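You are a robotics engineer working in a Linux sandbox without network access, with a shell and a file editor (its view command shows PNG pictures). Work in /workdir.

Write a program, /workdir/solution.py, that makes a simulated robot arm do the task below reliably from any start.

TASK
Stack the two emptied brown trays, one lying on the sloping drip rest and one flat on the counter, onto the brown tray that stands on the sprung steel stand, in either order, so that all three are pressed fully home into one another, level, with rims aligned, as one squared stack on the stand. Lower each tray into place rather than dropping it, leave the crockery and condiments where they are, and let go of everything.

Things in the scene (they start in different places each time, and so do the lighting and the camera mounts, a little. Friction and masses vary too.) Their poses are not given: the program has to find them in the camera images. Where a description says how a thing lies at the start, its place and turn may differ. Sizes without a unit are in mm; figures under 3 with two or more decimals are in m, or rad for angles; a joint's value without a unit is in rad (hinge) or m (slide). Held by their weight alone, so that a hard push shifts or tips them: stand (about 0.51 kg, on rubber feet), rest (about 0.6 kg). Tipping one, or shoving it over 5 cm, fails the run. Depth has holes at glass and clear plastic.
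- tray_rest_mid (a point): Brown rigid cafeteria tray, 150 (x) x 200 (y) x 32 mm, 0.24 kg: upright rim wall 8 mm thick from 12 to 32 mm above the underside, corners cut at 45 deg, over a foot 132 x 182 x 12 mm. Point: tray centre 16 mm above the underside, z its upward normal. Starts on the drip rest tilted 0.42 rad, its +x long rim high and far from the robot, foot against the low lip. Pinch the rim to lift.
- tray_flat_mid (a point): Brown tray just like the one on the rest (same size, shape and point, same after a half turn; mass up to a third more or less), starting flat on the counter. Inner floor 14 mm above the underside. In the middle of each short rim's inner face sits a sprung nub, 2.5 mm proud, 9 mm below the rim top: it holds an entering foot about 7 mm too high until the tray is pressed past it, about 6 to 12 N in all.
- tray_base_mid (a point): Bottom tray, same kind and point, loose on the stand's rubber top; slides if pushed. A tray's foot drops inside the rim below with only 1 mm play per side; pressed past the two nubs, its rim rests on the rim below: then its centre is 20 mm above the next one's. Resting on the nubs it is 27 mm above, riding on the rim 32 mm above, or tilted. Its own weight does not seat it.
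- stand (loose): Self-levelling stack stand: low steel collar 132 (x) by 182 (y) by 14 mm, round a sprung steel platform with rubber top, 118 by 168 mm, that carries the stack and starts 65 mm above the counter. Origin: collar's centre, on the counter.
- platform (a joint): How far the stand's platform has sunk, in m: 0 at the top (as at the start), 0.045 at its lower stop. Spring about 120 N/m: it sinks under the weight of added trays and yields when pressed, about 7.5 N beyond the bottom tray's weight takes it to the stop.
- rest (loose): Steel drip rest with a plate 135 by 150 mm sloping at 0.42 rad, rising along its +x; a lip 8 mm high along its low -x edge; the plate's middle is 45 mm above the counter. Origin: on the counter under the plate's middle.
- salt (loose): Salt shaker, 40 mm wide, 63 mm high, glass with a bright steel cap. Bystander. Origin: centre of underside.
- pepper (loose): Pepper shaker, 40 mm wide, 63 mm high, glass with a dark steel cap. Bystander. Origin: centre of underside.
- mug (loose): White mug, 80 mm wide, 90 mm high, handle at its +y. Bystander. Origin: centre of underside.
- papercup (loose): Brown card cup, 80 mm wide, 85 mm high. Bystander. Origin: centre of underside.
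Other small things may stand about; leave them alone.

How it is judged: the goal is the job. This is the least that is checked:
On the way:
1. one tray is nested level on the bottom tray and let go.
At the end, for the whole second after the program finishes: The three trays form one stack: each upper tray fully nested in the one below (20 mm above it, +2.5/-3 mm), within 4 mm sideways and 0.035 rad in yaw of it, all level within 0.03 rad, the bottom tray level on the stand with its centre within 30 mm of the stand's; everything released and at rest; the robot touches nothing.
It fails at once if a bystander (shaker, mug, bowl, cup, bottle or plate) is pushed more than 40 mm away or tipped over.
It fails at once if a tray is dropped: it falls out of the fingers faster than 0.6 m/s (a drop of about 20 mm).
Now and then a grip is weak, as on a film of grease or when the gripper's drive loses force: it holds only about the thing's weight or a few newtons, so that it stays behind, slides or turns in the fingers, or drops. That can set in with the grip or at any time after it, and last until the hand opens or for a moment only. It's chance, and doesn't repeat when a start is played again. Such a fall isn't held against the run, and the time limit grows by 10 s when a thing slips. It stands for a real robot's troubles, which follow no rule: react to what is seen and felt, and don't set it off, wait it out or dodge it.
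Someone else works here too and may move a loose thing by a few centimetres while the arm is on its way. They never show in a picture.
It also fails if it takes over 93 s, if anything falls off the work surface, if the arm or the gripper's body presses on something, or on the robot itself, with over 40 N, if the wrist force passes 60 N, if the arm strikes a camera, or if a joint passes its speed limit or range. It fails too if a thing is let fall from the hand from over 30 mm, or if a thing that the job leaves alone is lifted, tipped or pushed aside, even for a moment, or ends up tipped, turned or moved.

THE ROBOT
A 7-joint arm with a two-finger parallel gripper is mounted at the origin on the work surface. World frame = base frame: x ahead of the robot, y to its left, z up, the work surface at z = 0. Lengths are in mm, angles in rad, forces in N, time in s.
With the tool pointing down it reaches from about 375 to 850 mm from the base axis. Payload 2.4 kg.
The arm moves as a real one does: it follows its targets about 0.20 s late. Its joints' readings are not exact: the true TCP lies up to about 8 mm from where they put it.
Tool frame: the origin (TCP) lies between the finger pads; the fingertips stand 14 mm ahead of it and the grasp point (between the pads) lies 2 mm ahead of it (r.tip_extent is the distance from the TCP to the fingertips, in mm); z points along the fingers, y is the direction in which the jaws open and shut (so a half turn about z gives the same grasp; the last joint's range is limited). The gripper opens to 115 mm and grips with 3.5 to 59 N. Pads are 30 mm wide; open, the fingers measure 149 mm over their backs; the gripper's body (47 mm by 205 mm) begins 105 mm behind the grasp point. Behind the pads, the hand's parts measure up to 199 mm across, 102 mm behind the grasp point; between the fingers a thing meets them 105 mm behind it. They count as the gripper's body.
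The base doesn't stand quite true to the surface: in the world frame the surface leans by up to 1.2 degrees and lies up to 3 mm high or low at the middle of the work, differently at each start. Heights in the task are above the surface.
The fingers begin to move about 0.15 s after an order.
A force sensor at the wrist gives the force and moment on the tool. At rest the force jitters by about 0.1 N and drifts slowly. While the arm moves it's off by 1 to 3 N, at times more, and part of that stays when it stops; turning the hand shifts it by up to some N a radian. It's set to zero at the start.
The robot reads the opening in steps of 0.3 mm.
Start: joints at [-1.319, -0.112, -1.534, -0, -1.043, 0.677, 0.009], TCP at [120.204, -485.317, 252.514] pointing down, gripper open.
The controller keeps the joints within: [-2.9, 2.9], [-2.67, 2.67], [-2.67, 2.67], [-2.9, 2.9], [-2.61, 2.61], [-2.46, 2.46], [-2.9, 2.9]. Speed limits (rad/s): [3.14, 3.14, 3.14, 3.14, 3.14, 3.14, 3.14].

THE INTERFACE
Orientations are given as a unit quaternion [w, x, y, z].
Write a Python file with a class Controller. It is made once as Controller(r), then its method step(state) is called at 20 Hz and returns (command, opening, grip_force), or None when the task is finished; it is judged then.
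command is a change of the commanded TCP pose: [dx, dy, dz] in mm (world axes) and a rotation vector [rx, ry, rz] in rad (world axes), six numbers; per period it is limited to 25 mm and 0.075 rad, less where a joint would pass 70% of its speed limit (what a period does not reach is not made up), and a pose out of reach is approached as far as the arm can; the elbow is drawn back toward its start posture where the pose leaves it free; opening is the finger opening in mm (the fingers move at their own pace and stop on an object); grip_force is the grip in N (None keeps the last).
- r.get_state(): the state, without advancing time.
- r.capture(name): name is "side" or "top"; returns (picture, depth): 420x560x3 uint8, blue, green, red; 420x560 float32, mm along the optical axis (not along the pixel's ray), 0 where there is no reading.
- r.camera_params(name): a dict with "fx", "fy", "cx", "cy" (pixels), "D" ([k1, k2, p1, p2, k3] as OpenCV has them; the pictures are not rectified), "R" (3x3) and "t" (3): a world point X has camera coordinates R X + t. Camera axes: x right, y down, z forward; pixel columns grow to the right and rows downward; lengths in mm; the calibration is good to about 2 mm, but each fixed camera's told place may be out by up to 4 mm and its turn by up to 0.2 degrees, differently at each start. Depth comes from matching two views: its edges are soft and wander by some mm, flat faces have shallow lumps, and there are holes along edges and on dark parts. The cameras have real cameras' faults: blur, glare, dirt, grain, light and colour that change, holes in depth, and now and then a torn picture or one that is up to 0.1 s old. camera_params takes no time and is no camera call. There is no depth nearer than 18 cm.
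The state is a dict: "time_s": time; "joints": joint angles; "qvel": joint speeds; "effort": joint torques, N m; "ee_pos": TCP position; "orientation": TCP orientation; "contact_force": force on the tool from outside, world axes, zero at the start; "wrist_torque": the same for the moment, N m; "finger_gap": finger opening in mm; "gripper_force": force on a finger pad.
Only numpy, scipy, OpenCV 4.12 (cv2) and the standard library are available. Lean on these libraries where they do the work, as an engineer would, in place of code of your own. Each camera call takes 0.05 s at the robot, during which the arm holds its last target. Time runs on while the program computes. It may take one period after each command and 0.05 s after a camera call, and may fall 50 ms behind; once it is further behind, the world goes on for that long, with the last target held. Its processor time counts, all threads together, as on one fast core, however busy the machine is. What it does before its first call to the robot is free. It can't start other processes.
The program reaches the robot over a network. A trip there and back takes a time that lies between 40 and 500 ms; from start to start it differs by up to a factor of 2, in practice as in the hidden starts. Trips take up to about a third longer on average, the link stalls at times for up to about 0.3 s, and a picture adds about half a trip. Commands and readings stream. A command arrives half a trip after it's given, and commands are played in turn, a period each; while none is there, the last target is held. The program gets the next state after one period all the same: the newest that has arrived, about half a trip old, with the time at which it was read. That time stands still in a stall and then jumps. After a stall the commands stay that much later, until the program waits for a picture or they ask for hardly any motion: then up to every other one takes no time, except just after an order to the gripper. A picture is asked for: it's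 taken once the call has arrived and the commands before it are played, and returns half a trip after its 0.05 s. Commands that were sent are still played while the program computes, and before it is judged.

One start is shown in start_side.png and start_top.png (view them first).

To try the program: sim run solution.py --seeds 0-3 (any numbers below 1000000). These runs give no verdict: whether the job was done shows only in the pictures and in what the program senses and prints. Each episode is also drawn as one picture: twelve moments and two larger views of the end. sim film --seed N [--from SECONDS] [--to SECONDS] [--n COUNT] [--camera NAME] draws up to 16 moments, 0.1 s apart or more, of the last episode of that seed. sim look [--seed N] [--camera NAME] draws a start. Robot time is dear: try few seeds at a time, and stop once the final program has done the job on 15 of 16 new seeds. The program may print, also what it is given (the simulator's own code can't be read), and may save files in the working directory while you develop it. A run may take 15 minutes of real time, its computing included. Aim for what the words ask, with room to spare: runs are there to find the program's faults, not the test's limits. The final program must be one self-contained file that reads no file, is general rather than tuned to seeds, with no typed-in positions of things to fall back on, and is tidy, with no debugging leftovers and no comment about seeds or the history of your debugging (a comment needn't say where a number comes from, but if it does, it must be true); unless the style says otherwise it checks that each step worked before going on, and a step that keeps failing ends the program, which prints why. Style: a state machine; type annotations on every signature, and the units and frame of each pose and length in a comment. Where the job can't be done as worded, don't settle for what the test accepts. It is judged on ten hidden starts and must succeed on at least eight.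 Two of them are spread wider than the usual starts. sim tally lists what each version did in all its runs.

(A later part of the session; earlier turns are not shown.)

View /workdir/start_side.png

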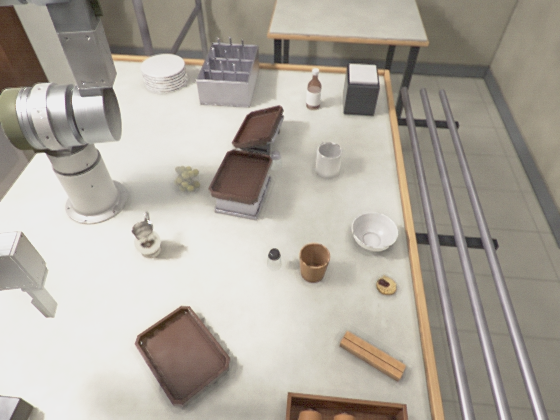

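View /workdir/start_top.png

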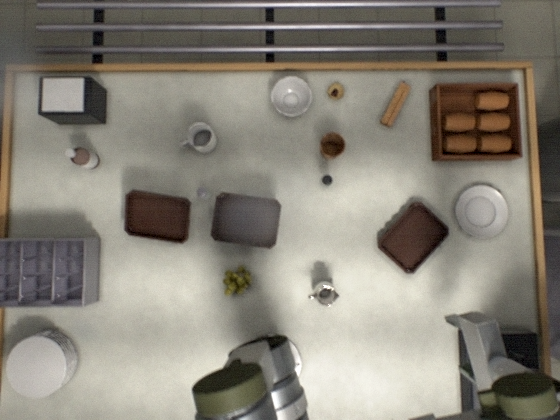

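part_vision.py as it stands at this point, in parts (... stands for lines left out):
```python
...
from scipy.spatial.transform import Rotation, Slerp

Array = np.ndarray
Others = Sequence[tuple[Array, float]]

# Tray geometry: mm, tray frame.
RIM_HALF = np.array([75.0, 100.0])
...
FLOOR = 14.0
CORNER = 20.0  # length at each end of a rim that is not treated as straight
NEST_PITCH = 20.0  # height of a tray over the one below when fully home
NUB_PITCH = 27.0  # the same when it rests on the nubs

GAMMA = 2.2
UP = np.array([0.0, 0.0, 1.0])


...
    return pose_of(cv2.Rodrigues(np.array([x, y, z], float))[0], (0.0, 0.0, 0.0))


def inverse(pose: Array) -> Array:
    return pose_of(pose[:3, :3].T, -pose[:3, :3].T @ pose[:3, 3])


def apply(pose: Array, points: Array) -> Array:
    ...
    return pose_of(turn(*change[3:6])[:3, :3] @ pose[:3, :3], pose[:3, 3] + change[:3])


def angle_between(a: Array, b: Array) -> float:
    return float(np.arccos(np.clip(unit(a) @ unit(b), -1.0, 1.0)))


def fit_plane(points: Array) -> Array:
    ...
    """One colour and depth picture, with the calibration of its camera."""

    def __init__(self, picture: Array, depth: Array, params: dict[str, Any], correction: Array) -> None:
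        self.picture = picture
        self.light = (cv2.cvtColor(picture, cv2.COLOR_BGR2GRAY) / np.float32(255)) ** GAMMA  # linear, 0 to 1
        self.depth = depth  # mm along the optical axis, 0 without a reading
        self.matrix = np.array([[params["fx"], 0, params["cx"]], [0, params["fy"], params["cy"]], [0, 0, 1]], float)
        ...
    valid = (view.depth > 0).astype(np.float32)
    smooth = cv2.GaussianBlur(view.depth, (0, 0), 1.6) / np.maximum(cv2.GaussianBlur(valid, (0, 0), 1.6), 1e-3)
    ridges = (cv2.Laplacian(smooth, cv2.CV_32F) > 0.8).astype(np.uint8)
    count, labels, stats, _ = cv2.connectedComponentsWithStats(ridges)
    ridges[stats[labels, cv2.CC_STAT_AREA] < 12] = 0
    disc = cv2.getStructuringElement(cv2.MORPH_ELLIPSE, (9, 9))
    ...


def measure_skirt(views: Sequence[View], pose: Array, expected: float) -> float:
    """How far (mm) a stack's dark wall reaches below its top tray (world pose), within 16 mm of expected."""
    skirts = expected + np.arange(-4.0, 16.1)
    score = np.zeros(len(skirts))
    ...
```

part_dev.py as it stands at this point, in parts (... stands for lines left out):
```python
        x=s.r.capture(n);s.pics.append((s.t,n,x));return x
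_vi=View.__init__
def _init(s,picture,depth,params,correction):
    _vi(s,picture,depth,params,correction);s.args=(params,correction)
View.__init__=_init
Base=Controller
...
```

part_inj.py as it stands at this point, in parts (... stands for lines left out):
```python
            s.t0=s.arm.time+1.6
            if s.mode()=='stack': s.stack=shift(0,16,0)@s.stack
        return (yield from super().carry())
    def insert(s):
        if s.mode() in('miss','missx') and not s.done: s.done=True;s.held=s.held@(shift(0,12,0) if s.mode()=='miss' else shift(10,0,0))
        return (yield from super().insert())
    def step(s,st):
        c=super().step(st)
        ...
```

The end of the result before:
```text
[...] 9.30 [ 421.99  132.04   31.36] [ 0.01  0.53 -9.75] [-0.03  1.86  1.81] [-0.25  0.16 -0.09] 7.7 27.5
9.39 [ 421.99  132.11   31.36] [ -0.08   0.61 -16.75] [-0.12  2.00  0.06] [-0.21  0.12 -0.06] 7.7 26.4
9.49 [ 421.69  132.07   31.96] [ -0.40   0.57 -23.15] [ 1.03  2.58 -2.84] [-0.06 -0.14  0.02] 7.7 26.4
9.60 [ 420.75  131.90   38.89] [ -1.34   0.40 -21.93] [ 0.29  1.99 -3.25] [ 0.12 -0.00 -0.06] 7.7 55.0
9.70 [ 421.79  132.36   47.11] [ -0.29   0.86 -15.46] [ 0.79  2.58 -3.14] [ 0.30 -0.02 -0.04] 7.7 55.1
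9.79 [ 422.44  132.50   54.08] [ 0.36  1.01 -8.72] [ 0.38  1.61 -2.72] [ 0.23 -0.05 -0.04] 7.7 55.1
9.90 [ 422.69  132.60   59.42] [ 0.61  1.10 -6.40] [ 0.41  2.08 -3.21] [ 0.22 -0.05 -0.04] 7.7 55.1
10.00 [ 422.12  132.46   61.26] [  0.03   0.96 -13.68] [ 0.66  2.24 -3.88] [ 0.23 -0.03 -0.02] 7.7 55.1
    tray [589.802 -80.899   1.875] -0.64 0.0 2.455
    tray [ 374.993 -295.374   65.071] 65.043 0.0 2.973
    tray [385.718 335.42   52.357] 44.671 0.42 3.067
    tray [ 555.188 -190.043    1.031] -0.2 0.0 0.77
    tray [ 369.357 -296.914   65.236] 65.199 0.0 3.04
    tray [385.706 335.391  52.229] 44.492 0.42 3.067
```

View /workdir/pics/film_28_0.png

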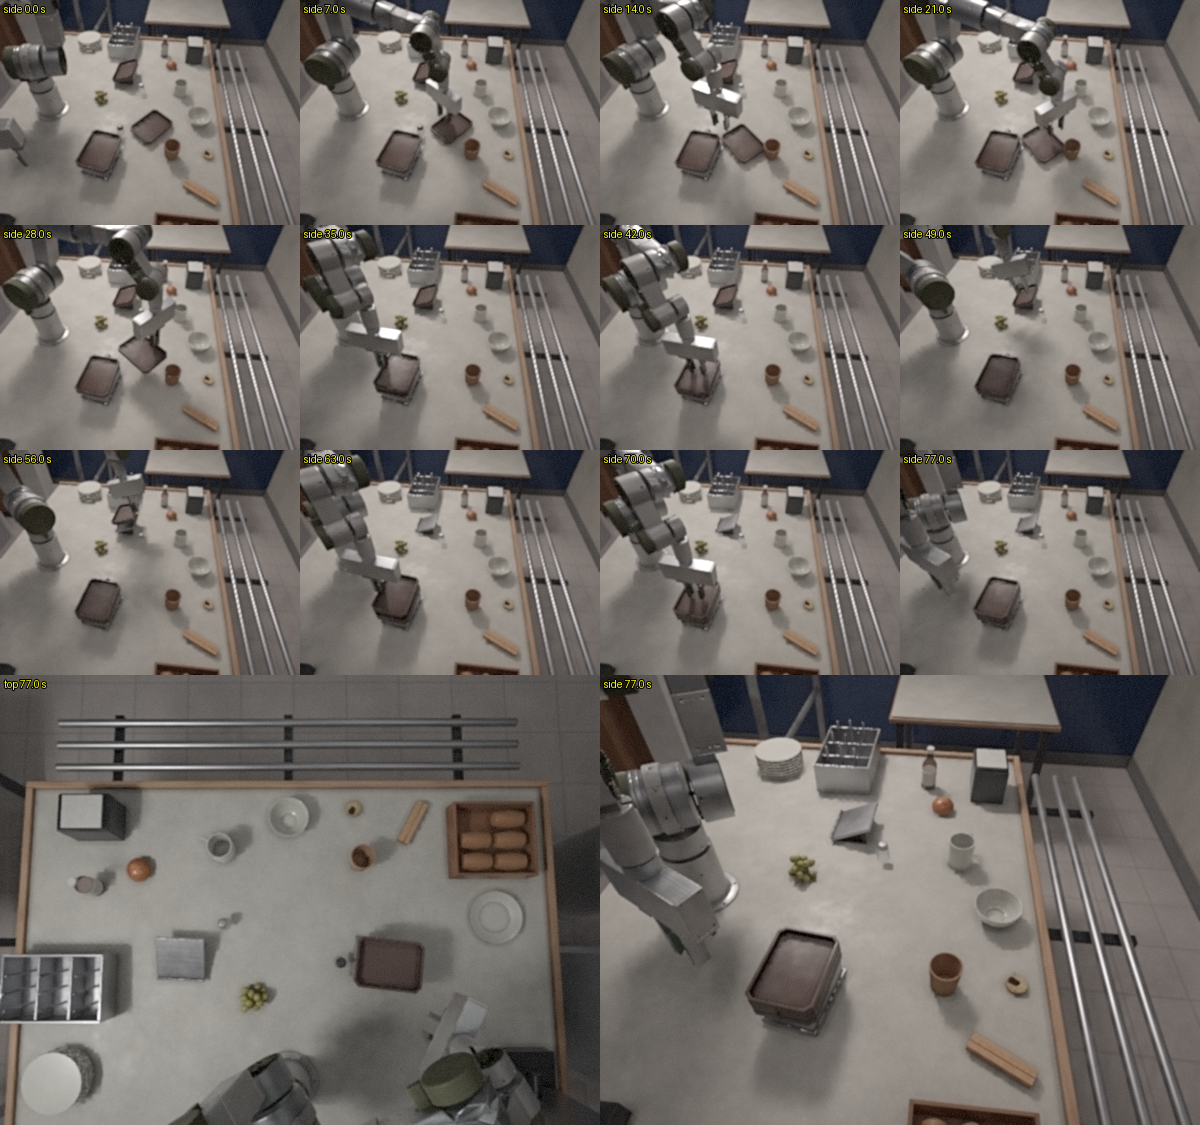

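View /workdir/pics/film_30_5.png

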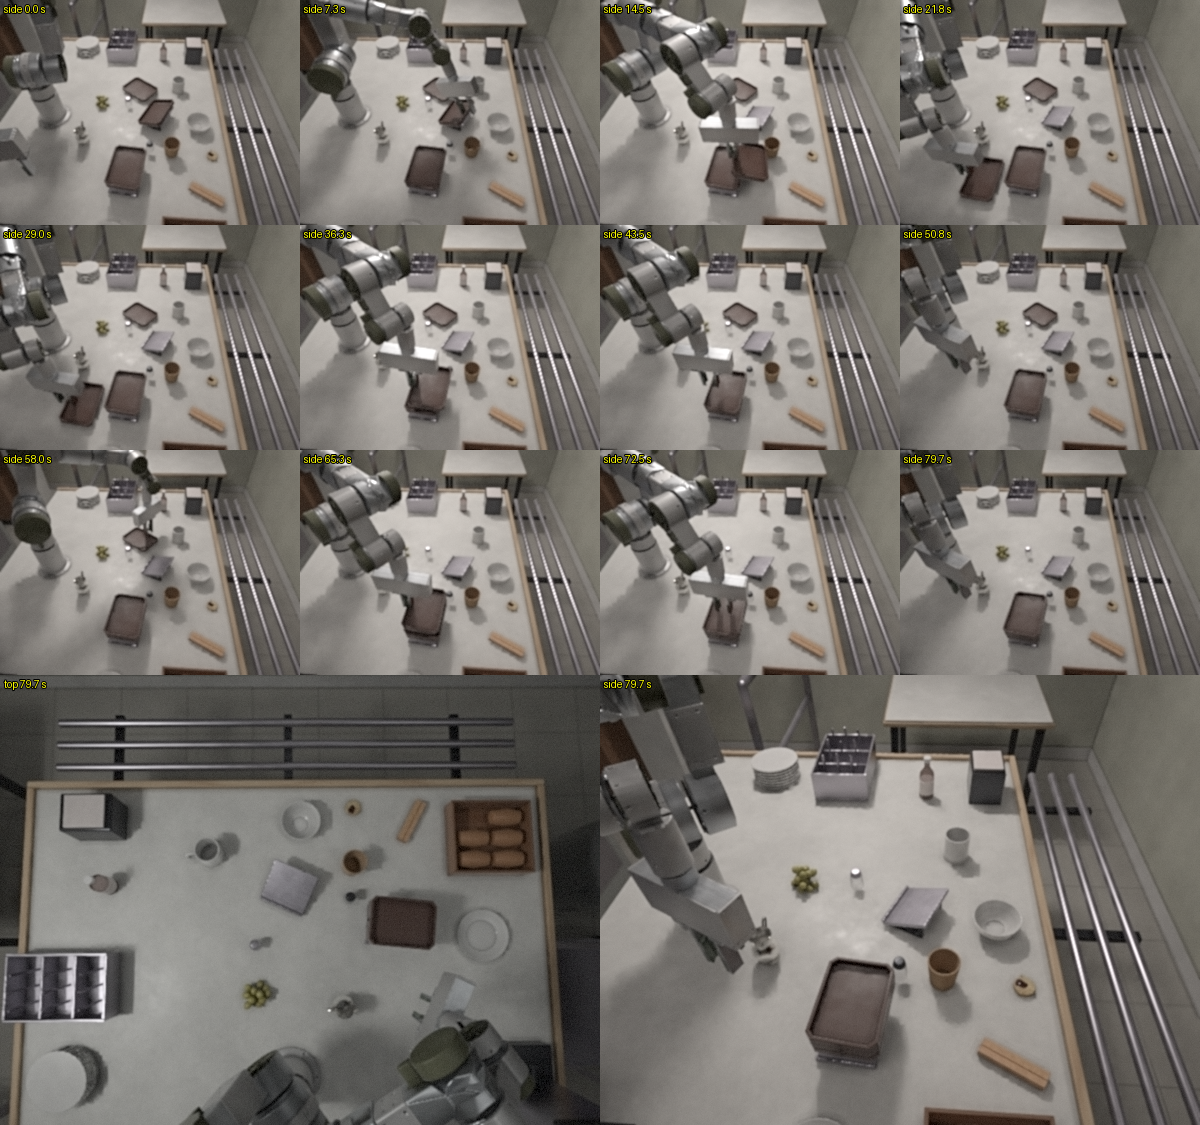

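```bash
cd /workdir; python3 - <<'E'
from lg import *
import glob
for f in sorted(glob.glob('data/r*.k')):
    n=f[5:-2];M=pickle.load(open(f,'rb'))['msg'];L=load(n)
    t=np.array([l[0]['time_s'] for l in L]);g=np.array([l[0]['gripper_force'] for l in L]);gp=np.array([l[0]['finger_gap'] for l in L])
    first=True
    for m in M:
        k=m[0] if isinstance(m[0],str) else (m[1] if len(m)>1 else '')
        if k=='gap':rise=m[3]
        if k=='touch':err=m[2]
        if k=='LIFT':t0=m[0];first=True
        if k=='held' and first:h=m[1];first=False
        if k=='INSERT':
            s=(t>t0)&(t<m[0]);print(n,'rise %.1f  zoff %.1f pitch %.3f'%(rise,h[2]-err+rise,h[4]),'force min %.0f max %.0f n<40 %d'%(g[s].min(),g[s].max(),(g[s]<40).sum()),gp[s].max(),(t[s][g[s]<40]-t0)[:8])
E
```

```text
r12482 rise 3.7  zoff -1.6 pitch 0.035 force min 26 max 55 n<40 7 7.749 [ 0.16  0.21  0.26  0.30  0.36  0.40  0.46]
r12482 rise 3.0  zoff 0.2 pitch 0.015 force min 27 max 55 n<40 2 7.749 [ 0.50  0.54]
r12482 rise 3.8  zoff 1.8 pitch 0.013 force min 55 max 55 n<40 0 7.749 []
r15579 rise 4.6  zoff 5.6 pitch -0.003 force min 55 max 55 n<40 0 7.749 []
r15579 rise 3.3  zoff 5.5 pitch -0.008 force min 55 max 55 n<40 0 7.749 []
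r22665 rise 3.0  zoff 5.8 pitch -0.002 force min 55 max 55 n<40 0 7.749 []
r22665 rise 3.9  zoff 4.2 pitch -0.017 force min 55 max 55 n<40 0 7.749 []
r25196 rise 3.3  zoff -1.8 pitch -0.012 force min 55 max 55 n<40 0 7.749 []
r25196 rise 3.7  zoff -0.2 pitch -0.001 force min 55 max 55 n<40 0 7.749 []
r25804 rise 3.1  zoff 0.7 pitch -0.001 force min 55 max 55 n<40 0 7.749 []
r25804 rise 4.2  zoff 0.7 pitch -0.016 force min 55 max 55 n<40 0 7.749 []
r28826 rise 3.0  zoff 8.6 pitch 0.003 force min 55 max 55 n<40 0 7.749 []
r28826 rise 3.7  zoff 7.4 pitch -0.004 force min 55 max 55 n<40 0 7.749 []
r33600 rise 4.5  zoff -1.3 pitch 0.038 force min 34 max 55 n<40 1 7.749 [ 3.15]
r33600 rise 2.8  zoff -0.5 pitch 0.016 force min 26 max 55 n<40 1 7.749 [ 1.90]
r46293 rise 3.8  zoff 6.6 pitch -0.053 force min 54 max 55 n<40 0 7.749 []
r46293 rise -0.0  zoff 7.3 pitch 0.006 force min 64 max 77 n<40 0 7.749 []
r54525 rise 5.4  zoff -1.0 pitch 0.024 force min 41 max 55 n<40 0 7.749 []
r54525 rise 3.2  zoff 4.6 pitch -0.004 force min 55 max 55 n<40 0 7.749 []
r57409 rise 4.8  zoff 6.4 pitch 0.003 force min 55 max 55 n<40 0 7.749 []
r57409 rise 3.3  zoff 4.9 pitch -0.003 force min 55 max 55 n<40 0 7.749 []
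```

```bash
cd /workdir; python3 - <<'E'
from ed import edit
edit('part_vision.py',("NUB_PITCH = 27.0  # the same when it rests on the nubs\n",""),
("GAMMA = 2.2\n","GAMMA = 2.2  # exponent from picture values to linear light\n"),
("Others = Sequence[tuple[Array, float]]\n","Others = Sequence[tuple[Array, float]]  # other trays in a picture: world pose and skirt (mm)\n"),
("        self.picture = picture\n",""),
("    count, labels, stats, _ = cv2.connectedComponentsWithStats(ridges)","    _, labels, stats, _ = cv2.connectedComponentsWithStats(ridges)"),
("def inverse(pose: Array) -> Array:\n",'def inverse(pose: Array) -> Array:\n    """The pose of the parent frame in the pose\'s own frame."""\n'),
("def angle_between(a: Array, b: Array) -> float:\n",'def angle_between(a: Array, b: Array) -> float:\n    """Angle (rad) between two vectors in the same frame."""\n'),
("within 16 mm of expected","searched near expected (mm)"),
)
edit('part_dev.py',("s.args=(params,correction)","s.args=(params,correction);s.picture=picture"))
edit('part_ctrl.py',
("TIP_GAP = 2.5","TIP_GAP = 1.2"),
("(8, 20), (3.0, 8.0))","(7, 22), (3.0, 9.0))"),
("for z in (40.0, 13.0)]","for z in (40.0, 14.0)]"),
("arm.wait(0.75)","arm.wait(0.9)"),
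("PLATFORM_TOP = 65.0","\n\ndef pinch",""),
("        if share < 0.85:\n            return self.retry(\"the tray has","        if share < 0.8:\n            return self.retry(\"the tray has"),
("    INSERT = auto()\n","    DIP = auto()\n    NEST = auto()\n"),
("        handlers: dict","        state = State.SURVEY",'''        handlers: dict[State, Callable[[], Step]] = {
            State.SURVEY: self.survey, State.REACH: self.reach, State.GRIP: self.grip, State.LIFT: self.lift,
            State.FIND_STACK: self.find_stack, State.CARRY: self.carry, State.DIP: self.dip, State.NEST: self.nest,
            State.PRESS: self.press, State.SLIPPED: self.slipped, State.SET_DOWN: self.set_down,
            State.WITHDRAW: self.withdraw,
        }
'''),
("    GRASP = auto()","    GRIP = auto()"),("return State.GRASP","return State.GRIP"),
("        self.failures: Counter",'''        self.droop = 0.0  # mm by which the held tray may hang lower than it should
        self.dipped = 0.0  # mm under the stack's rim top at which the leading corner of the foot came to rest
        self.misses = 0  # surveys in a row from which something was missing
        self.failures: Counter'''),
("        top = self.on_stand(trays)\n","    def accept_stack",'''        if len(trays) > 3 - self.nested:
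            self.pressed.pop(self.nested, None)  # no further tray has gone onto the stack
        top = self.on_stand(trays)
        self.misses += 1
        if top is None and (self.stack is None or self.nested in self.pressed and len(trays) <= len(self.loose)):
            return self.retry("the stack is not in view", State.WITHDRAW)
        self.stack_covered = top is None or not self.accept_stack(top)
        self.pressed.pop(self.nested, None)
        if self.nested == 3:
            return State.DONE
        self.loose = [tray for tray in trays if tray is not top or self.stack_covered]
        if not self.loose:
            return self.retry("a tray is hidden or has turned over", State.WITHDRAW)
        self.misses = 0
        return self.retry("a tray lies askew on the stack", State.REACH) if self.stack_covered else State.REACH

'''),
("                home = self.pressed[self.nested] - self.pressed[self.nested - 1] < NEST_PITCH + 1.5","                home = NEST_PITCH / 2 < self.pressed[self.nested] - self.pressed[self.nested - 1] < NEST_PITCH + 1.5"),
("        misses = self.failures","        known =",'''        here = np.pi * (-1) ** self.misses if self.misses else azimuth(self.arm.target[:, 3])
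'''),
("        self.picked_at = arm.target\n","        self.picked_at, self.droop = arm.target, 0.0\n"),
("self.scene.highest(start, goal, 150.0) + 30.0","self.scene.highest(start, goal, 150.0) + 30.0 + self.droop  # mm, world z"),
("self.scene.highest(start, goal, 120.0) + TIP + 40.0","self.scene.highest(start, goal, 120.0) + TIP + 40.0  # mm, world z"),
("(RIM_HALF + 35.0)","(RIM_HALF + 45.0)"),
("        if not seen.good or turned","    def press(",'''        located = seen.good and rim_share(views, seen.pose) > 0.75
        if located:
            self.held = inverse(self.arm.tool) @ seen.pose
        self.droop = 0.0 if located else DROOP
        if not located or turned > 0.15:
            return self.retry("the tray does not sit square in the fingers", State.SET_DOWN)
        return State.DIP

    def entering(self, slide: float, depth: float, tilted: bool = True) -> Array:
        """World pose of the held tray as it enters the stack with a far corner of its foot first.

        That corner lies slide (mm) beyond its nested place along both of the stack's axes and
        depth (mm) under the rim top. The two trays use opposite ends, so that their pushes cancel.
        """
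        side = 1.0 if self.nested == 1 else -1.0
        x, y = FOOT_HALF[0], side * FOOT_HALF[1]  # mm, tray frame
        tilt = turn(-0.048 * side, 0.066, 0) if tilted else np.eye(4)
        return self.stack @ shift(x + slide, y + side * slide, RIM_TOP - depth) @ tilt @ shift(-x, -y, 0)

    def dip(self) -> Step:
        """Lower a corner of the foot well inside the stack's rim, until the stack takes the tray's weight."""
        arm = self.arm
        above = self.entering(-6.0, -10.0)
        headroom = max((arm.target @ self.held)[2, 3] - above[2, 3] - 15.0, 0.0)  # mm
        yield from arm.glide([shift(0, 0, headroom) @ above, above], 150.0, self.held)
        yield from arm.wait(0.3)
        arm.tare()
        yield from arm.glide([self.entering(-6.0, 3.0)], 35.0, self.held, 0.2)
        yield from arm.push(-self.stack[:3, 2], 11.0, 1.5)
        self.dipped = (self.entering(-6.0, 0.0) - arm.tool @ self.held)[2, 3]
        dbg("depth", self.dipped, arm.load)
        if self.dipped < 4.0:
            self.stack_covered = True
            return self.retry("the foot came down on the rim", State.LIFT)
        return State.NEST

    def nest(self) -> Step:
        """Slide the foot into the rim's corner, which squares the stack to it, then level off and let go."""
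        arm = self.arm
        self.carrying = False
        yield arm.step_to(self.entering(-6.0, self.dipped + 0.5) @ inverse(self.held))
        yield from arm.glide([self.entering(4.0, self.dipped + 0.5)], 18.0, self.held, 0.2)
        yield from arm.wait(0.3)
        yield from arm.glide([self.entering(3.5, max(self.dipped - 2.5, 6.0), tilted=False)], 6.0, self.held)
        yield from arm.wait(0.2)
        yield from arm.push(-self.stack[:3, 2], 5.0, 1.5)
        # The slide has pushed the stack a little way over the platform: draw it back.
        back = (self.entering(-4.0, 0.0) - self.entering(0.0, 0.0))[:3, 3]  # mm, world
        yield from arm.glide([shift(*back) @ arm.target], 15.0, ramp=0.15)
        yield from arm.wait(0.3)
        yield from self.let_go(PRESS_OPENING)
        return State.PRESS

    def let_go(self, opening: float) -> Motion:
        """Open the fingers to opening (mm) and see that they get there."""
        self.arm.opening = opening
        until = self.arm.time + 3.0
        while self.arm.gap < opening - 4.0:
            if self.arm.time > until:
                raise GiveUp("the fingers do not open")
            yield np.zeros(6)

'''),
("        if self.arm.opening < PRESS_OPENING:\n            self.arm.opening = PINCH_OPENING\n            yield from self.arm.wait(0.6)\n","        if self.arm.opening < PRESS_OPENING:\n            yield from self.let_go(PRESS_OPENING)\n"),
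("        if self.arm.grips_rim():\n            return self.retry(\"the grip faltered\"","        self.droop = DROOP\n        if self.arm.grips_rim():\n            return self.retry(\"the grip faltered\""),
("REST_SLOPE = 0.42  # rad\n","REST_SLOPE = 0.42  # rad\nDROOP = 45.0  # mm of extra clearance under a tray that may have turned in the fingers\n"),
("    def set_down(","    def withdraw",'''    def set_down(self) -> Step:
        """Put a badly held tray down, to take it afresh: where it was, on the stack or on clear counter."""
        arm = self.arm
        self.carrying = False
        tray = arm.target @ self.held
        if apart(arm.target, self.picked_at) < 40.0:
            goal = self.picked_at @ self.held
        elif apart(tray, self.stack) < 40.0:
            goal = self.stack @ shift(0, 0, RIM_TOP)
        else:
            goal = self.scene.free_spot(tray, self.tray)
            yield from self.haul(goal)
        above = apply(inverse(goal), (arm.target @ self.held)[:3, 3])[2]  # mm
        arm.tare()
        if above > 10.0:
            descent = [goal @ shift(0, 0, min(above, 60.0)), goal @ shift(0, 0, 10.0)]
            yield from arm.until_loaded(arm.glide(descent, 50.0, self.held))
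        if above > 2.0:
            yield from arm.push(-goal[:3, 2], min(above, 10.0) + 5.0, 4.0)
        return State.WITHDRAW

'''),
# the force zero lives in Arm
("        self.history: deque[dict[str, Any]] = deque(maxlen=5)\n","        self.history: deque[dict[str, Any]] = deque(maxlen=5)\n        self.zero = np.zeros(3)  # N, world axes: the wrist force at the last tare\n"),
("    def swing(",'''    def tare(self) -> None:
        self.zero = self.mean("contact_force")

    @property
    def load(self) -> Array:
        """Force on the tool (N, world axes) since the last tare."""
        return self.force - self.zero

    def swing('''),
("motion: Motion, zero: Array)","motion: Motion)"),("pushed up 8 N more than zero (N, world).","pushed up by over 8 N."),("self.force[2] - zero[2] > 8.0","self.load[2] > 8.0"),
("limit: float, zero: Array)","limit: float)"),("until the force against it exceeds zero (N, world) by limit (N).","until the load against it exceeds limit (N)."),
("load = (zero - self.force) @ direction","load = -self.load @ direction"),
("            while self.time == stamp:\n","            while self.time == stamp:  # the link has stalled: do not push on blind\n"),
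('''        zero = arm.mean("contact_force")
        yield from arm.glide([aim''','''        arm.tare()
        yield from arm.glide([aim'''),("32.0, 3.0, zero)","32.0, 3.0)"),("error, arm.force - zero)","error, arm.load)"),
('''        zero = arm.mean("contact_force")
        reached''','''        arm.tare()
        reached'''),("80.0, 17.0, zero)","80.0, 17.0)"),("self.pressed, arm.force - zero)","self.pressed, arm.load)"),
("# a tray lying askew on the stack hid it from the last survey","# its pose is in doubt until the tray over it has been taken aside"),
)
edit('part_inj.py',("def insert(s)","def dip(s)"),("super().insert()","super().dip()"))
E
cat > mk.sh <<'E'
cat part_vision.py part_ctrl.py | grep -vE "dbg\(|KEEP\." > solution.py; python3 -c "import solution"; awk 'length>120{print FILENAME": "FNR}' solution.py
E
bash mk.sh; sed -n '/^# -* planning/,$p' solution.py | head -c 29000
```

```bash
cd /workdir; bash go.sh 1 11-13 | grep -v "stack \["; grep -ah "gap" out_1.txt out_11-13.txt; sim tally | tail -2
```

```text
solution.py: 667
solution.py: 670
solution.py: 678
solution.py: 778
# ---------------------------------------------------------------- planning

TIP = 14.0  # mm from the TCP to the fingertips, along tool z
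TIP_GAP = 1.2  # mm between fingertip and tray floor in a pinch
FINGER = np.array([15.0, 17.0])  # mm, tool frame: a finger's half width (x) and its thickness (y)
BODY_HALF = np.array([24.0, 103.0])  # mm, tool frame x and y
BODY_FRONT = -95.0  # mm, tool frame z
PINCH_OPENING = 50.0  # mm
PRESS_OPENING = 36.0  # mm
REACH = (385.0, 830.0)  # mm from the base axis
ROLL_LIMIT = 2.75  # rad: usable range of the last joint, either way
REST_SLOPE = 0.42  # rad
DROOP = 45.0  # mm of extra clearance under a tray that may have turned in the fingers


def pinch(flipped: bool) -> Array:
    """Tool pose in the tray frame for a pinch on the middle of the -x long rim."""
    position = shift(RIM_WALL / 2 - RIM_HALF[0], 0, FLOOR + TIP_GAP + TIP)
    return position @ turn(0, 0, -np.pi / 2 if flipped else np.pi / 2) @ turn(np.pi, 0, 0)


def half_turns(pose: Array) -> tuple[Array, Array]:
    """The two world poses that describe the same tray."""
    return pose, pose @ turn(0, 0, np.pi)


def turned_like(pose: Array, reference: Array) -> Array:
    """Of a tray's two world poses, the one whose x axis is nearer the reference's."""
    return max(half_turns(pose), key=lambda option: option[:3, 0] @ reference[:3, 0])


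def azimuth(vector: Array) -> float:
    return float(np.arctan2(vector[1], vector[0]))


def wrapped(angle: float) -> float:
    return (angle + np.pi) % (2 * np.pi) - np.pi


def apart(a: Array, b: Array) -> float:
    """Horizontal distance (mm) between two world poses."""
    return float(np.linalg.norm(a[:2, 3] - b[:2, 3]))


def segment_distance(points: Array, start: Array, end: Array) -> Array:
    """Distance (mm) from each point to a line segment in the same frame."""
    span = end - start
    share = np.clip((points - start) @ span / max(span @ span, 1e-9), 0.0, 1.0)
    return np.linalg.norm(points - start - share[:, None] * span, axis=1)


def outside_tray(points: Array, tray: Array) -> Array:
    """The points (mm, world) that are not over or under the tray at this world pose."""
    return points[np.any(np.abs(apply(inverse(tray), points)[:, :2]) > RIM_HALF + 11.0, axis=1)]


def hand_clearance(obstacles: Array, tool: Array) -> float:
    """Distance (mm) from the open hand at this world pose to obstacle points (mm, world), ignoring a few strays."""
    local = apply(inverse(tool), obstacles)
    local[:, :2] = np.abs(local[:, :2])
    fingers = np.linalg.norm(np.maximum(local - [FINGER[0], PINCH_OPENING / 2 + FINGER[1], TIP], 0.0), axis=1)
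    body = np.linalg.norm(np.maximum(local - [*BODY_HALF, BODY_FRONT], 0.0), axis=1)
    return float(np.partition(np.minimum(fingers, body), 4)[4])


def entering(side: float, slide: float, depth: float, lean: float) -> Array:
    """Pose, in the frame of the tray below, of a tray that leads with a corner of its foot.

    The corner is the one at +x and side * y. It lies slide (mm) beyond its nested place
    in both directions and depth (mm) under the rim top; lean is 1 for full tilt, 0 for level.
    """
    x, y = FOOT_HALF[0], side * FOOT_HALF[1]
    tilt = turn(-0.048 * side * lean, 0.066 * lean, 0)
    return shift(x + slide, y + side * slide, RIM_TOP - depth) @ tilt @ shift(-x, -y, 0)


# ------------------------------------------------------------------ motion

PERIOD = 0.05  # s
GRIP_FORCE = 55.0  # N
Motion = Generator[Array, None, None]  # yields one pose change (mm, rad, world axes) per period


class Arm:
    """The robot's latest readings, its commanded pose, and motions built on them."""

    def __init__(self, state: dict[str, Any]) -> None:
        self.history: deque[dict[str, Any]] = deque(maxlen=5)
        self.zero = np.zeros(3)  # N, world axes: the wrist force at the last tare
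        self.read(state)
        self.target = self.tool  # commanded tool pose, world
        self.opening = PINCH_OPENING  # mm
        self.roll_offset = state["joints"][6] - azimuth(self.tool[:, 3]) + azimuth(self.tool[:, 0])  # rad

    def read(self, state: dict[str, Any]) -> None:
        if not self.history or state["time_s"] > self.time:
            self.history.append(state)
        self.time = float(state["time_s"])
        self.gap = float(state["finger_gap"])  # mm
        self.force = np.asarray(state["contact_force"], float)  # N, world axes
        self.tool = pose_of(Rotation.from_quat(np.roll(state["orientation"], -1)).as_matrix(), state["ee_pos"])

    def mean(self, key: str) -> Array:
        """A reading averaged over the last few periods."""
        return np.mean([state[key] for state in self.history], axis=0)

    def tare(self) -> None:
        self.zero = self.mean("contact_force")

    @property
    def load(self) -> Array:
        """Force on the tool (N, world axes) since the last tare."""
        return self.force - self.zero

    def swing(self, key: str) -> float:
        """How much a reading has varied over the last few periods."""
        return float(np.max(np.ptp([state[key] for state in self.history], axis=0)))

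    def grips_rim(self) -> bool:
        """Whether the pads have lain flat and firm on a rim in any of the last few periods."""
        return any(abs(state["finger_gap"] - RIM_WALL) < 2.5 and state["gripper_force"] > 0.35 * GRIP_FORCE
                   for state in list(self.history)[-3:])

    def roll_at(self, tool: Array) -> float:
        """Approximate angle (rad) of the last joint at a downward world pose of the tool."""
        return wrapped(self.roll_offset + azimuth(tool[:, 3]) - azimuth(tool[:, 0]))

    def step_to(self, target: Array) -> Array:
        """The command that takes the commanded pose to a nearby world pose."""
        change, self.target = difference(self.target, target), target
        return change

    def wait(self, seconds: float) -> Motion:
        until = self.time + seconds
        for _ in range(round(seconds / PERIOD)):
            yield np.zeros(6)
        while self.time < until - PERIOD:
            yield np.zeros(6)

    def glide(self, waypoints: Sequence[Array], speed: float, pivot: Array | None = None, ramp: float = 0.4) -> Motion:
        """Move through world poses at up to speed (mm/s), rounding corners over ramp (s).

        The waypoints are those of the pivot (a pose in the tool frame), or else of the tool.
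        """
        pivot = np.eye(4) if pivot is None else pivot
        poses = np.array([self.target @ pivot, *waypoints])
        rolls = [self.roll_at(pose @ inverse(pivot)) for pose in poses]
        times = [0.0]
        for start, end, roll in zip(poses, poses[1:], np.diff(rolls)):
            change = difference(start, end)
            times.append(times[-1] + max(np.linalg.norm(change[:3]) / speed, np.linalg.norm(change[3:]) / 1.35,
                                         abs(roll) / 1.7, 1e-3))
        window = np.hanning(round(ramp / PERIOD) + 2)[1:-1]
        clock = np.clip(np.arange(2 - len(window), times[-1] / PERIOD + len(window)) * PERIOD, 0.0, times[-1])
        track = [clock] + [np.interp(clock, times, poses[:, axis, 3]) for axis in range(3)]
        track = np.array([np.convolve(row, window / window.sum(), "valid") for row in track])
        rotations = Slerp(times, Rotation.from_matrix(poses[:, :3, :3]))(np.clip(track[0], 0.0, times[-1]))
        for rotation, position in zip(rotations.as_matrix(), track[1:].T):
            yield self.step_to(pose_of(rotation, position) @ inverse(pivot))

    def route(self, start: Array, end: Array, pivot: Array | None = None) -> list[Array]:
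        """Waypoints (world) from start to end that keep the last joint in range and the tool away from the base."""
        to_tool = np.eye(4) if pivot is None else inverse(pivot)
        first, last = start @ to_tool, end @ to_tool
        yaw = azimuth(last[:, 3]) - azimuth(first[:, 3]) - self.roll_at(last) + self.roll_at(first)
        change = difference(start, displaced(end, np.r_[np.zeros(5), -yaw]))
        nearest = min(REACH[0], np.linalg.norm(first[:2, 3]), np.linalg.norm(last[:2, 3]))
        waypoints = []
        for share in np.linspace(0.0, 1.0, 9):
            pose = displaced(displaced(start, share * change), np.r_[np.zeros(5), share * yaw])
            radial = (pose @ to_tool)[:2, 3]
            waypoints.append(shift(*(unit(radial) * max(nearest - np.linalg.norm(radial), 0.0)), 0) @ pose)
        return waypoints

    def settle(self) -> Motion:
        """Wait in free air until the arm is still, then take its pose as the commanded one."""
        yield from self.wait(0.4)
        until = self.time + 1.0
        while self.swing("ee_pos") > 0.4 and self.time < until:
            yield np.zeros(6)
        self.target = self.tool

    def until_loaded(self, motion: Motion) -> Motion:
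        """Run a downward motion, but stop where the arm is if it is pushed up by over 8 N."""
        for command in motion:
            yield command
            if self.load[2] > 8.0:
                yield from self.glide([self.tool], 400.0, ramp=PERIOD)
                yield from self.wait(0.4)
                return

    def push(self, direction: Array, travel: float, limit: float) -> Generator[Array, None, bool]:
        """Creep along a world direction until the load against it exceeds limit (N).

        Returns False if that has not happened after travel (mm).
        """
        while travel > 0.0:
            load = -self.load @ direction
            if load > limit:
                return True
            stride = PERIOD * np.interp(load, (6.0, 16.0), (10.0, 4.0))  # mm
            travel -= stride
            stamp = self.time
            yield self.step_to(shift(*(stride * direction)) @ self.target)
            while self.time == stamp:  # the link has stalled: do not push on blind
                yield np.zeros(6)
        return False


# ------------------------------------------------------------------- scene

class Scene:
    """What the cameras show. The side camera is shifted to agree with the top one at the stack."""

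    def __init__(self, robot: Any) -> None:
        self.robot = robot
        self.corrections = {"top": np.eye(4), "side": np.eye(4)}  # world to world
        self.counter = np.eye(4)  # world pose whose xy plane is the counter
        self.clutter = np.zeros((0, 3))  # mm, world: points on everything but trays, from all scans so far
        self.obstacles = self.clutter  # the same, with the trays of the last scan
        self.top: list[View] = []  # the pictures of the last scan
        self.side: list[View] = []

    def view(self, name: str) -> View:
        return View(*self.robot.capture(name), self.robot.camera_params(name), self.corrections[name])

    def views(self) -> list[View]:
        return [self.view("top"), self.view("side")]

    def height(self, points: Array) -> Array:
        """Height (mm) of world points above the counter."""
        return (points - self.counter[:3, 3]) @ self.counter[:3, 2]

    def tilt(self, tray: Array) -> float:
        """Tilt (rad) of a world pose against the counter."""
        return angle_between(tray[:3, 2], self.counter[:3, 2])

    def levelled(self, tray: Array) -> Array:
        """The world pose turned parallel to the counter."""
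        return frame(self.counter[:3, 2], tray[:3, 0], tray[:3, 3])

    def scan(self) -> list[Array]:
        """Map the counter and what stands on it, and return the world poses of the trays in view."""
        self.top, self.side = ([self.view(name), self.view(name)] for name in ("top", "side"))
        cloud = self.top[0].cloud(2)
        radius = np.linalg.norm(cloud[:, :2], axis=1)
        cloud = cloud[(cloud[:, 0] > 0.0) & (radius > 150.0) & (radius < 1000.0)]
        self.counter = fit_plane(cloud[np.abs(cloud[:, 2]) < 30.0][::4])
        trays = [self.squared(tray) for tray in max(map(find_trays, self.top), key=len)]

        # Depth smears between the arm and the counter, so pixels beside the arm do not count.
        height = self.height(cloud)
        columns, rows = np.rint(self.top[0].project(cloud)).astype(int).T
        arm = np.zeros(self.top[0].depth.shape, np.uint8)
        arm[rows, columns] = height > 210.0
        standing = cloud[(height > 13.0) & (cv2.dilate(arm, np.ones((13, 13), np.uint8))[rows, columns] == 0)]
        standing = standing[cKDTree(standing).query(standing, k=[3])[0][:, 0] < 15.0]  # lone points are noise
        self.obstacles = np.r_[self.clutter, standing]
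        self.clutter = np.r_[self.clutter, reduce(outside_tray, trays, standing)]
        return trays

    def squared(self, tray: Array) -> Array:
        """Refit a tray's world pose, with the tilt of the counter or of the rest if it is close to either."""
        measured = floor_normal(self.top + self.side, tray)
        up = self.counter[:3, 2]
        downhill = self.levelled(tray)[:3, 0] * -np.sign(tray[:3, 0] @ up)
        normal = next(option for option in (up, np.cos(REST_SLOPE) * up + np.sin(REST_SLOPE) * downhill, measured)
                      if angle_between(option, measured) < 0.04)
        return fit_tray(self.top, frame(normal, tray[:3, 0], tray[:3, 3]), level=True).pose

    def measure_stack(self, guess: Array, skirt: float) -> tuple[Array, bool]:
        """World pose of the stack's top tray, and whether it looks nested to the depth of skirt (mm).

        Also aligns the side camera with the top one there.
        """
        stack = fit_tray(self.top, self.levelled(guess), skirt, level=True).pose
        from_side = fit_tray(self.side, stack, skirt, level=True)
        offset = difference(from_side.pose, stack)[:3]  # mm, world
        tilt = angle_between(floor_normal(self.top + self.side, stack), stack[:3, 2])
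        excess = measure_skirt(self.side, stack, skirt) - skirt  # mm
        if from_side.good and np.linalg.norm(offset) < (3.0 if skirt else 20.0):
            self.corrections["side"] = shift(*offset) @ self.corrections["side"]
        return stack, tilt < 0.04 and excess < 10.0

    def highest(self, start: Array, end: Array, radius: float) -> float:
        """World z (mm) of the top of what stands within radius (mm) of the line between two world poses."""
        near = self.obstacles[segment_distance(self.obstacles[:, :2], start[:2, 3], end[:2, 3]) < radius, 2]
        return float(np.sort(near)[-3]) if len(near) >= 3 else float(self.counter[2, 3])

    def free_spot(self, held: Array, origin: Array) -> Array:
        """World pose on a clear part of the counter near the held tray, which was taken from origin (world poses)."""
        flat = self.tilt(origin) < 0.1 and self.height(origin[:3, 3]) < 10.0
        obstacles = outside_tray(self.obstacles, origin) if flat else self.obstacles
        spots = np.array([(r * np.cos(a), r * np.sin(a)) for r in range(460, 701, 20) for a in np.arange(-1.0, 1.0, 0.04)])
        axes = self.levelled(held)[:2, :2] / (RIM_HALF + 45.0)
        room = cKDTree(obstacles[:, :2] @ axes).query(spots @ axes, k=[3], p=np.inf)[0][:, 0]  # 1 is just enough
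        spot = np.r_[spots[np.argmin(np.linalg.norm(spots - held[:2, 3], axis=1) + 1e4 * np.maximum(1.0 - room, 0.0))], 0.0]
        return frame(self.counter[:3, 2], held[:3, 0], spot - self.height(spot) * UP)

    def sight_margin(self, position: Array, trays: Sequence[Array]) -> float:
        """Least distance (mm) from the arm, its TCP at position (mm, world), to a camera's line of sight to a tray."""
        wrist = position + 420.0 * UP
        arm = np.r_[np.linspace(position, wrist, 6), np.linspace(wrist, wrist * UP, 6)]
        cameras = [-params["t"] @ params["R"] for params in map(self.robot.camera_params, self.corrections)]
        return min((segment_distance(arm, camera, tray[:3, 3]).min() for camera in cameras for tray in trays), default=np.inf)


# ----------------------------------------------------------- state machine

class State(Enum):
    SURVEY = auto()
    REACH = auto()
    GRIP = auto()
    LIFT = auto()
    FIND_STACK = auto()
    CARRY = auto()
    DIP = auto()
    NEST = auto()
    PRESS = auto()
    SLIPPED = auto()
    SET_DOWN = auto()
    WITHDRAW = auto()
    DONE = auto()


class GiveUp(Exception):
    """The job cannot be finished; the message says why."""


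Step = Generator[Array, None, State]  # a Motion that ends by naming the next state


class Controller:
    """Runs one method per state; each yields commands and returns the next state."""

    def __init__(self, r: Any) -> None:
        cv2.setNumThreads(1)
        self.robot = r
        self.arm = Arm(r.get_state())
        self.scene = Scene(r)
        self.nested = 1  # trays that are fully home on the stand, the bottom one included
        self.stack: Array | None = None  # world pose of the stack's top tray
        self.stack_covered = False  # its pose is in doubt until the tray over it has been taken aside
        self.pressed: dict[int, float] = {}  # mm above the counter at which a press ended, by trays underneath
        self.loose: list[Array] = []  # world poses of the trays still to be stacked
        self.tray = np.eye(4)  # world pose of the tray to pick up, pinched rim at -x
        self.grasp = np.eye(4)  # planned tool pose in that tray's frame
        self.held = np.eye(4)  # pose of the held tray, where the cameras see it, in the tool frame
        self.picked_at = np.eye(4)  # world pose of the tool when the fingers closed
        self.carrying = False  # a tray hangs from the fingers and the grip is being watched
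        self.droop = 0.0  # mm by which the held tray may hang lower than it should
        self.dipped = 0.0  # mm under the stack's rim top at which the leading corner of the foot came to rest
        self.misses = 0  # surveys in a row from which something was missing
        self.failures: Counter[str] = Counter()
        self.commands = self.run()

    def step(self, state: dict[str, Any]) -> tuple[Array, float, float] | None:
        self.arm.read(state)
        command = next(self.commands, None)
        return None if command is None else (command, self.arm.opening, GRIP_FORCE)

    def run(self) -> Motion:
        handlers: dict[State, Callable[[], Step]] = {
            State.SURVEY: self.survey, State.REACH: self.reach, State.GRIP: self.grip, State.LIFT: self.lift,
            State.FIND_STACK: self.find_stack, State.CARRY: self.carry, State.DIP: self.dip, State.NEST: self.nest,
            State.PRESS: self.press, State.SLIPPED: self.slipped, State.SET_DOWN: self.set_down,
            State.WITHDRAW: self.withdraw,
        }
        state = State.SURVEY
        try:
            while state is not State.DONE:
                state = yield from self.watched(handlers[state]())
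            self.report("done: three trays nested on the stand")
        except GiveUp as reason:
            self.report(f"giving up: {reason}")

    def watched(self, step: Step) -> Step:
        """Run a state, breaking it off if the grip on a carried tray gives way."""
        while not self.carrying or self.arm.grips_rim():
            try:
                yield next(step)
            except StopIteration as end:
                return end.value
        self.carrying = False
        return State.SLIPPED

    def report(self, message: str) -> None:
        print(f"{self.arm.time:5.1f} s  {message}")

    def retry(self, problem: str, state: State) -> State:
        """Note a failed step and go to the state that mends it, unless it keeps failing."""
        self.failures[problem] += 1
        if self.failures[problem] > 3:
            raise GiveUp(f"{problem}, again and again")
        self.report(problem)
        return state

    @property
    def skirt(self) -> float:
        """How far (mm) the stack reaches below its top tray's underside."""
        return NEST_PITCH * (self.nested - 1)

    def on_stand(self, trays: Sequence[Array]) -> Array | None:
        """Of the trays (world poses), the one that is uppermost on the stand."""
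        raised = [tray for tray in trays if self.scene.tilt(tray) < 0.2 and 35.0 < self.scene.height(tray[:3, 3]) < 150.0
                  and (self.stack is None or apart(tray, self.stack) < 100.0)]
        return max(raised, key=lambda tray: tray[2, 3], default=None)

    def survey(self) -> Step:
        """Locate the stack and the loose trays, and check whether the tray last pressed is home."""
        yield from self.arm.settle()
        trays = self.scene.scan()
        if len(trays) > 3 - self.nested:
            self.pressed.pop(self.nested, None)  # no further tray has gone onto the stack
        top = self.on_stand(trays)
        self.misses += 1
        if top is None and (self.stack is None or self.nested in self.pressed and len(trays) <= len(self.loose)):
            return self.retry("the stack is not in view", State.WITHDRAW)
        self.stack_covered = top is None or not self.accept_stack(top)
        self.pressed.pop(self.nested, None)
        if self.nested == 3:
            return State.DONE
        self.loose = [tray for tray in trays if tray is not top or self.stack_covered]
        if not self.loose:
            return self.retry("a tray is hidden or has turned over", State.WITHDRAW)
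        self.misses = 0
        return self.retry("a tray lies askew on the stack", State.REACH) if self.stack_covered else State.REACH

    def accept_stack(self, top: Array) -> bool:
        """Take the tray at this world pose as the stack's top, unless it lies on the stack without being home."""
        if self.nested in self.pressed:
            stack, home = self.scene.measure_stack(top, self.skirt + NEST_PITCH)
            home = home and stack[2, 3] - self.stack[2, 3] < NEST_PITCH + 2.5
            if self.nested - 1 in self.pressed:
                # Both presses ended on the platform's stop, so touch gives the pitch better than the cameras.
                home = NEST_PITCH / 2 < self.pressed[self.nested] - self.pressed[self.nested - 1] < NEST_PITCH + 1.5
            if home:
                self.stack, self.nested = stack, self.nested + 1
                self.report(f"tray {self.nested} is home, {self.scene.height(stack[:3, 3]):.1f} mm above the counter")
            return home
        if self.stack is not None and top[2, 3] > self.stack[2, 3] + 10.0:
            return False
        self.stack = self.scene.measure_stack(top, self.skirt)[0]
        return True

    def plan_cost(self, tray: Array, grasp: Array, stack: Array) -> float:
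        """Cost, roughly in seconds, of taking a tray to the stack (world poses) by a grasp (tray frame)."""
        pick, place = tray @ grasp, stack @ grasp
        rolls = [self.arm.roll_at(pose) for pose in (self.arm.tool, pick, place)]
        radii = np.linalg.norm([pick[:2, 3], place[:2, 3]], axis=1)
        cost = 0.3 * abs(rolls[1] - rolls[0]) + 0.6 * abs(rolls[2] - rolls[1])
        cost += 300.0 * max(max(map(abs, rolls[1:])) - ROLL_LIMIT, 0.0)
        cost += 0.5 * np.abs(radii - np.clip(radii, *REACH)).sum()
        cost += max(25.0 - hand_clearance(outside_tray(self.scene.obstacles, tray), pick), 0.0) ** 2 / 10.0
        cost += 20.0 * (tray[2, 0] > 0.25)  # a sloping tray is best taken by its high rim
        cost += 2.0 * (stack[:2, 0] @ stack[:2, 3] < 0.0)  # over the far rim the arm hides the tray from above
        return cost

    def travel(self, goal: Array) -> Motion:
        """Take the empty hand to a world pose, over whatever stands on the way."""
        start = self.arm.target
        level = self.scene.highest(start, goal, 120.0) + TIP + 40.0  # mm, world z
        ends = [shift(0, 0, max(level - pose[2, 3], 0.0)) @ pose for pose in (start, goal)]
        yield from self.arm.glide([*self.arm.route(*ends), goal], 450.0, ramp=0.5)

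    def reach(self) -> Step:
        """Choose a tray and a grasp, hover over its rim and check that it is still there."""
        nearest = min(self.loose, key=lambda tray: apart(tray, self.stack))
        options = product(half_turns(nearest), (pinch(False), pinch(True)), half_turns(self.stack))
        self.tray, self.grasp, self.stack = min(options, key=lambda option: self.plan_cost(*option))
        self.arm.opening = PINCH_OPENING
        yield from self.travel(self.tray @ shift(0, 0, 50.0) @ self.grasp)
        yield from self.arm.settle()
        share = rim_share(self.scene.views(), self.tray)
        if share < 0.8:
            return self.retry("the tray has been moved", State.WITHDRAW)
        return State.GRIP

    def grip(self) -> Step:
        """Straddle the rim, find the tray's floor by touch, and pinch."""
        arm = self.arm
        # On a slope, aim uphill so that closing draws the tray off the lip instead of into it.
        aim = self.tray @ shift(6.0 * self.tray[2, 0], 0, 0)
        normal = aim[:3, 2]
        arm.tare()
        yield from arm.glide([aim @ shift(0, 0, z) @ self.grasp for z in (40.0, 14.0)], 70.0, ramp=0.25)
        yield from arm.wait(0.25)
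        touched = yield from arm.push(-normal, 32.0, 3.0)
        error = (arm.tool[:3, 3] - (aim @ self.grasp)[:3, 3]) @ normal + TIP_GAP  # mm
        if not touched or error > 14.0:
            return self.retry("the fingers did not find the tray's floor", State.WITHDRAW)
        # Joint friction swallows a small step back, so overshoot until the tips are seen to rise.
        floor = arm.tool[:3, 3] @ normal
        for extra in np.interp(np.arange(24), (7, 22), (3.0, 9.0)):  # mm
            if arm.tool[:3, 3] @ normal > floor + 0.6:
                break
            yield arm.step_to(aim @ shift(0, 0, error + extra) @ self.grasp)
        yield arm.step_to(aim @ shift(0, 0, error) @ self.grasp)
        arm.opening = 0.0
        yield from arm.wait(0.9)
        if not arm.grips_rim():
            yield from arm.wait(0.4)
        if not arm.grips_rim():
            return self.retry("the fingers have no firm hold on the rim", State.WITHDRAW)
        self.held = inverse(shift(0, 0, error) @ self.grasp)
        self.picked_at, self.droop = arm.target, 0.0
        return State.LIFT

    def lift(self) -> Step:
        """Raise the tray off whatever it lies on, square to it at first to clear the rest's lip."""
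        self.carrying = True
        clear = self.arm.target @ self.held @ shift(0, 0, 16.0)
        yield from self.arm.glide([clear, shift(0, 0, 16.0) @ clear], 70.0, self.held, 0.25)
        return State.FIND_STACK if self.stack_covered else State.CARRY

    def haul(self, goal: Array) -> Motion:
        """Take the held tray to a level world pose, or above it if something is in the way."""
        start = self.arm.target @ self.held
        level = self.scene.highest(start, goal, 150.0) + 30.0 + self.droop  # mm, world z
        ends = [shift(0, 0, max(level - pose[2, 3], 0.0)) @ self.scene.levelled(pose) for pose in (start, goal)]
        yield from self.arm.glide([ends[0]], 150.0, self.held)
        yield from self.arm.glide(self.arm.route(*ends, self.held), 300.0, self.held, 0.6)
        yield from self.arm.settle()

    def lookout(self, trays: Sequence[Array], margin: float, here: float) -> Array:
        """A world pose of the tool, near the azimuth here (rad), that keeps the arm margin (mm)
        off the cameras' lines of sight to the trays (world poses)."""
        spots = [np.array([430.0 * np.cos(a), 430.0 * np.sin(a), 260.0]) for a in np.linspace(-1.35, 1.35, 28)]
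        spot = min(spots, key=lambda p: abs(azimuth(p) - here) + max(margin - self.scene.sight_margin(p, trays), 0.0))
        swung = turn(0, 0, azimuth(spot) - azimuth(self.arm.target[:, 3])) @ self.arm.target
        return frame(-UP, swung[:3, 0], spot)

    def find_stack(self) -> Step:
        """Hold the tray aside and locate the stack afresh."""
        yield from self.haul(self.lookout([self.stack], 260.0, 0.0) @ self.held)
        top = self.on_stand(self.scene.scan())
        if top is None:
            return self.retry("the stack is not in view", State.FIND_STACK)
        self.stack = self.scene.measure_stack(turned_like(top, self.stack), self.skirt)[0]
        self.stack_covered = False
        return State.CARRY

    def carry(self) -> Step:
        """Bring the tray next to the stack, where the cameras see both, and measure how it is held."""
        yield from self.haul(shift(105.0, 0.0, RIM_TOP + 35.0) @ self.stack)
        views = self.scene.views() + self.scene.views()
        self.arm.read(self.robot.get_state())
        self.arm.target = self.arm.tool
        guess = self.arm.tool @ self.held
        share = rim_share(views, self.stack)
        drift = apart(self.stack, coarse_search(views, self.stack, self.skirt, [(guess, 0.0)], False))  # mm
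        if share < 0.8 or drift > 7.0:
            return self.retry("the stack has been moved", State.FIND_STACK)
        others = [(self.stack, self.skirt)]
        # The pads fix the tray's yaw, and its tilt too unless it has turned between them.
        seen = fi
```

```text
seed 1: ran (59.57 s, 1.04 s of it while the program computed)
  peaks : {'wrist_N': 23.12, 'joint_speed': 0.42}
    /workdir/data/r12482
    stack rim 0.968 2.0
    held [ 3.802  7.724  0.504 -0.006  0.003 -0.   ]
    held [3.835 8.005 0.556 0.    0.    0.   ] 0.794 0.482 0.137 0.963
    depth 8.565 [0.128 0.106 1.825]
    PRESS True {1: 105.15448962759156} [-3.789 -2.125 21.615]
    PUSHED [ 2.084 -0.949 12.047 -0.     0.    -0.003]
     28.9 s  tray 2 is home, 77.3 mm above the counter
    stack rim 0.992 2.828
    held [ 3.674 12.863  0.58   0.012  0.015  0.   ]
    held [ 3.836 12.311  0.419  0.     0.     0.   ] 0.785 0.571 0.128 0.992
    depth 8.44 [-0.006 -0.031  2.535]
    PRESS True {1: 105.15448962759156, 2: 125.09486307068416} [-3.549 -1.845 21.435]
    PUSHED [ 2.601 -2.069 19.208 -0.    -0.    -0.016]
     57.5 s  tray 3 is home, 96.5 mm above the counter
     57.5 s  done: three trays nested on the stand
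seed 11: ran (59.31 s, 0.9 s of it while the program computed)
  peaks : {'wrist_N': 27.81, 'joint_speed': 0.42}
    /workdir/data/r11267
    stack rim 1.0 2.0
    held [ 2.057 -5.309 -2.225  0.007 -0.011 -0.   ]
    held [ 1.859 -5.373 -2.12   0.     0.     0.   ] 0.947 0.42 0.119 0.981
    depth 7.392 [-0.125 -0.178  2.193]
    PRESS True {1: 99.29196646181168} [-3.773  0.853 22.455]
    PUSHED [ 2.813 -0.018 10.556 -0.     0.    -0.005]
     28.5 s  tray 2 is home, 76.1 mm above the counter
    stack rim 1.0 2.0
    held [ 2.212 -0.077  1.539  0.009 -0.009 -0.   ]
    held [ 2.095 -0.311  1.757  0.     0.     0.   ] 0.895 0.446 0.124 0.945
    depth 8.045 [-0.418  0.299  2.502]
    PRESS True {1: 99.29196646181168, 2: 119.34481690832459} [-4.296  1.407 23.955]
    PUSHED [ 4.4    0.178 20.153 -0.    -0.     0.   ]
     57.3 s  tray 3 is home, 96.2 mm above the counter
     57.3 s  done: three trays nested on the stand
seed 12: ran (60.07 s, 1.15 s of it while the program computed)
  peaks : {'wrist_N': 24.53, 'joint_speed': 0.43}
    /workdir/data/r37836
    stack rim 1.0 2.0
    held [ 5.446 -5.972 -2.231 -0.015  0.002 -0.   ]
    held [ 5.486 -5.847 -2.473  0.     0.     0.   ] 0.943 0.554 0.112 1.0
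    depth 7.86 [-0.082 -0.477  1.914]
    PRESS True {1: 103.00169714273594} [-3.498  2.149 23.067]
    PUSHED [ 1.111 -0.953 10.925 -0.     0.    -0.007]
     29.4 s  tray 2 is home, 75.7 mm above the counter
    stack rim 1.0 2.0
    held [ 5.373  4.959 -1.039  0.    -0.002 -0.   ]
    held [ 5.292  4.966 -0.999  0.     0.     0.   ] 0.919 0.536 0.107 1.0
    depth 7.503 [-0.281  0.702  1.997]
    PRESS True {1: 103.00169714273594, 2: 122.9257466998817} [-3.62   2.567 22.623]
    PUSHED [ 2.11  -2.615 19.631  0.    -0.001 -0.015]
     58.0 s  tray 3 is home, 95.3 mm above the counter
     58.0 s  done: three trays nested on the stand
seed 13: ran (66.28 s, 1.34 s of it while the program computed)
  peaks : {'wrist_N': 23.22, 'joint_speed': 0.36}; upsets: ['tray_flat was moved 32 mm at 3.5 s']
    /workdir/data/r19704
      4.9 s  the tray has been moved
    stack rim 1.0 0.0
    held [ 7.75   6.927 -1.408  0.01   0.007  0.   ]
    held [ 7.835  6.595 -1.37   0.     0.     0.   ] 0.935 0.589 0.105 0.98
    depth 9.34 [-0.329  0.235  1.842]
    PRESS True {1: 101.68603244214015} [-3.101  2.119 22.211]
    PUSHED [ 1.692 -0.741 10.761 -0.    -0.    -0.003]
     36.5 s  tray 2 is home, 76.2 mm above the counter
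    stack rim 1.0 0.0
    held [7.678 5.629 1.313 0.011 0.    0.   ]
    held [7.661 5.272 1.4   0.    0.    0.   ] 0.939 0.554 0.104 0.986
    depth 8.053 [0.467 0.464 2.576]
    PRESS True {1: 101.68603244214015, 2: 121.55661629280698} [-3.35   1.761 22.398]
    PUSHED [ 2.717 -3.589 19.373 -0.     0.    -0.011]
     64.1 s  tray 3 is home, 95.6 mm above the counter
     64.1 s  done: three trays nested on the stand
    gap 7.749 55.023 2.947
    gap 7.749 55.038 2.304
    gap 7.749 55.024 1.762
    gap 7.749 55.015 1.915
    gap 7.749 55.003 2.188
    gap 7.749 54.998 0.972
    gap 7.749 55.01 3.307
    gap 7.749 54.999 1.434
version 9, dev.py: 4 runs, on seeds 1,11-13; peak wrist force 28 N, highest fall 0 mm, largest shift of a thing to be left alone 5 mm
The program as it stands hasn't run.
```

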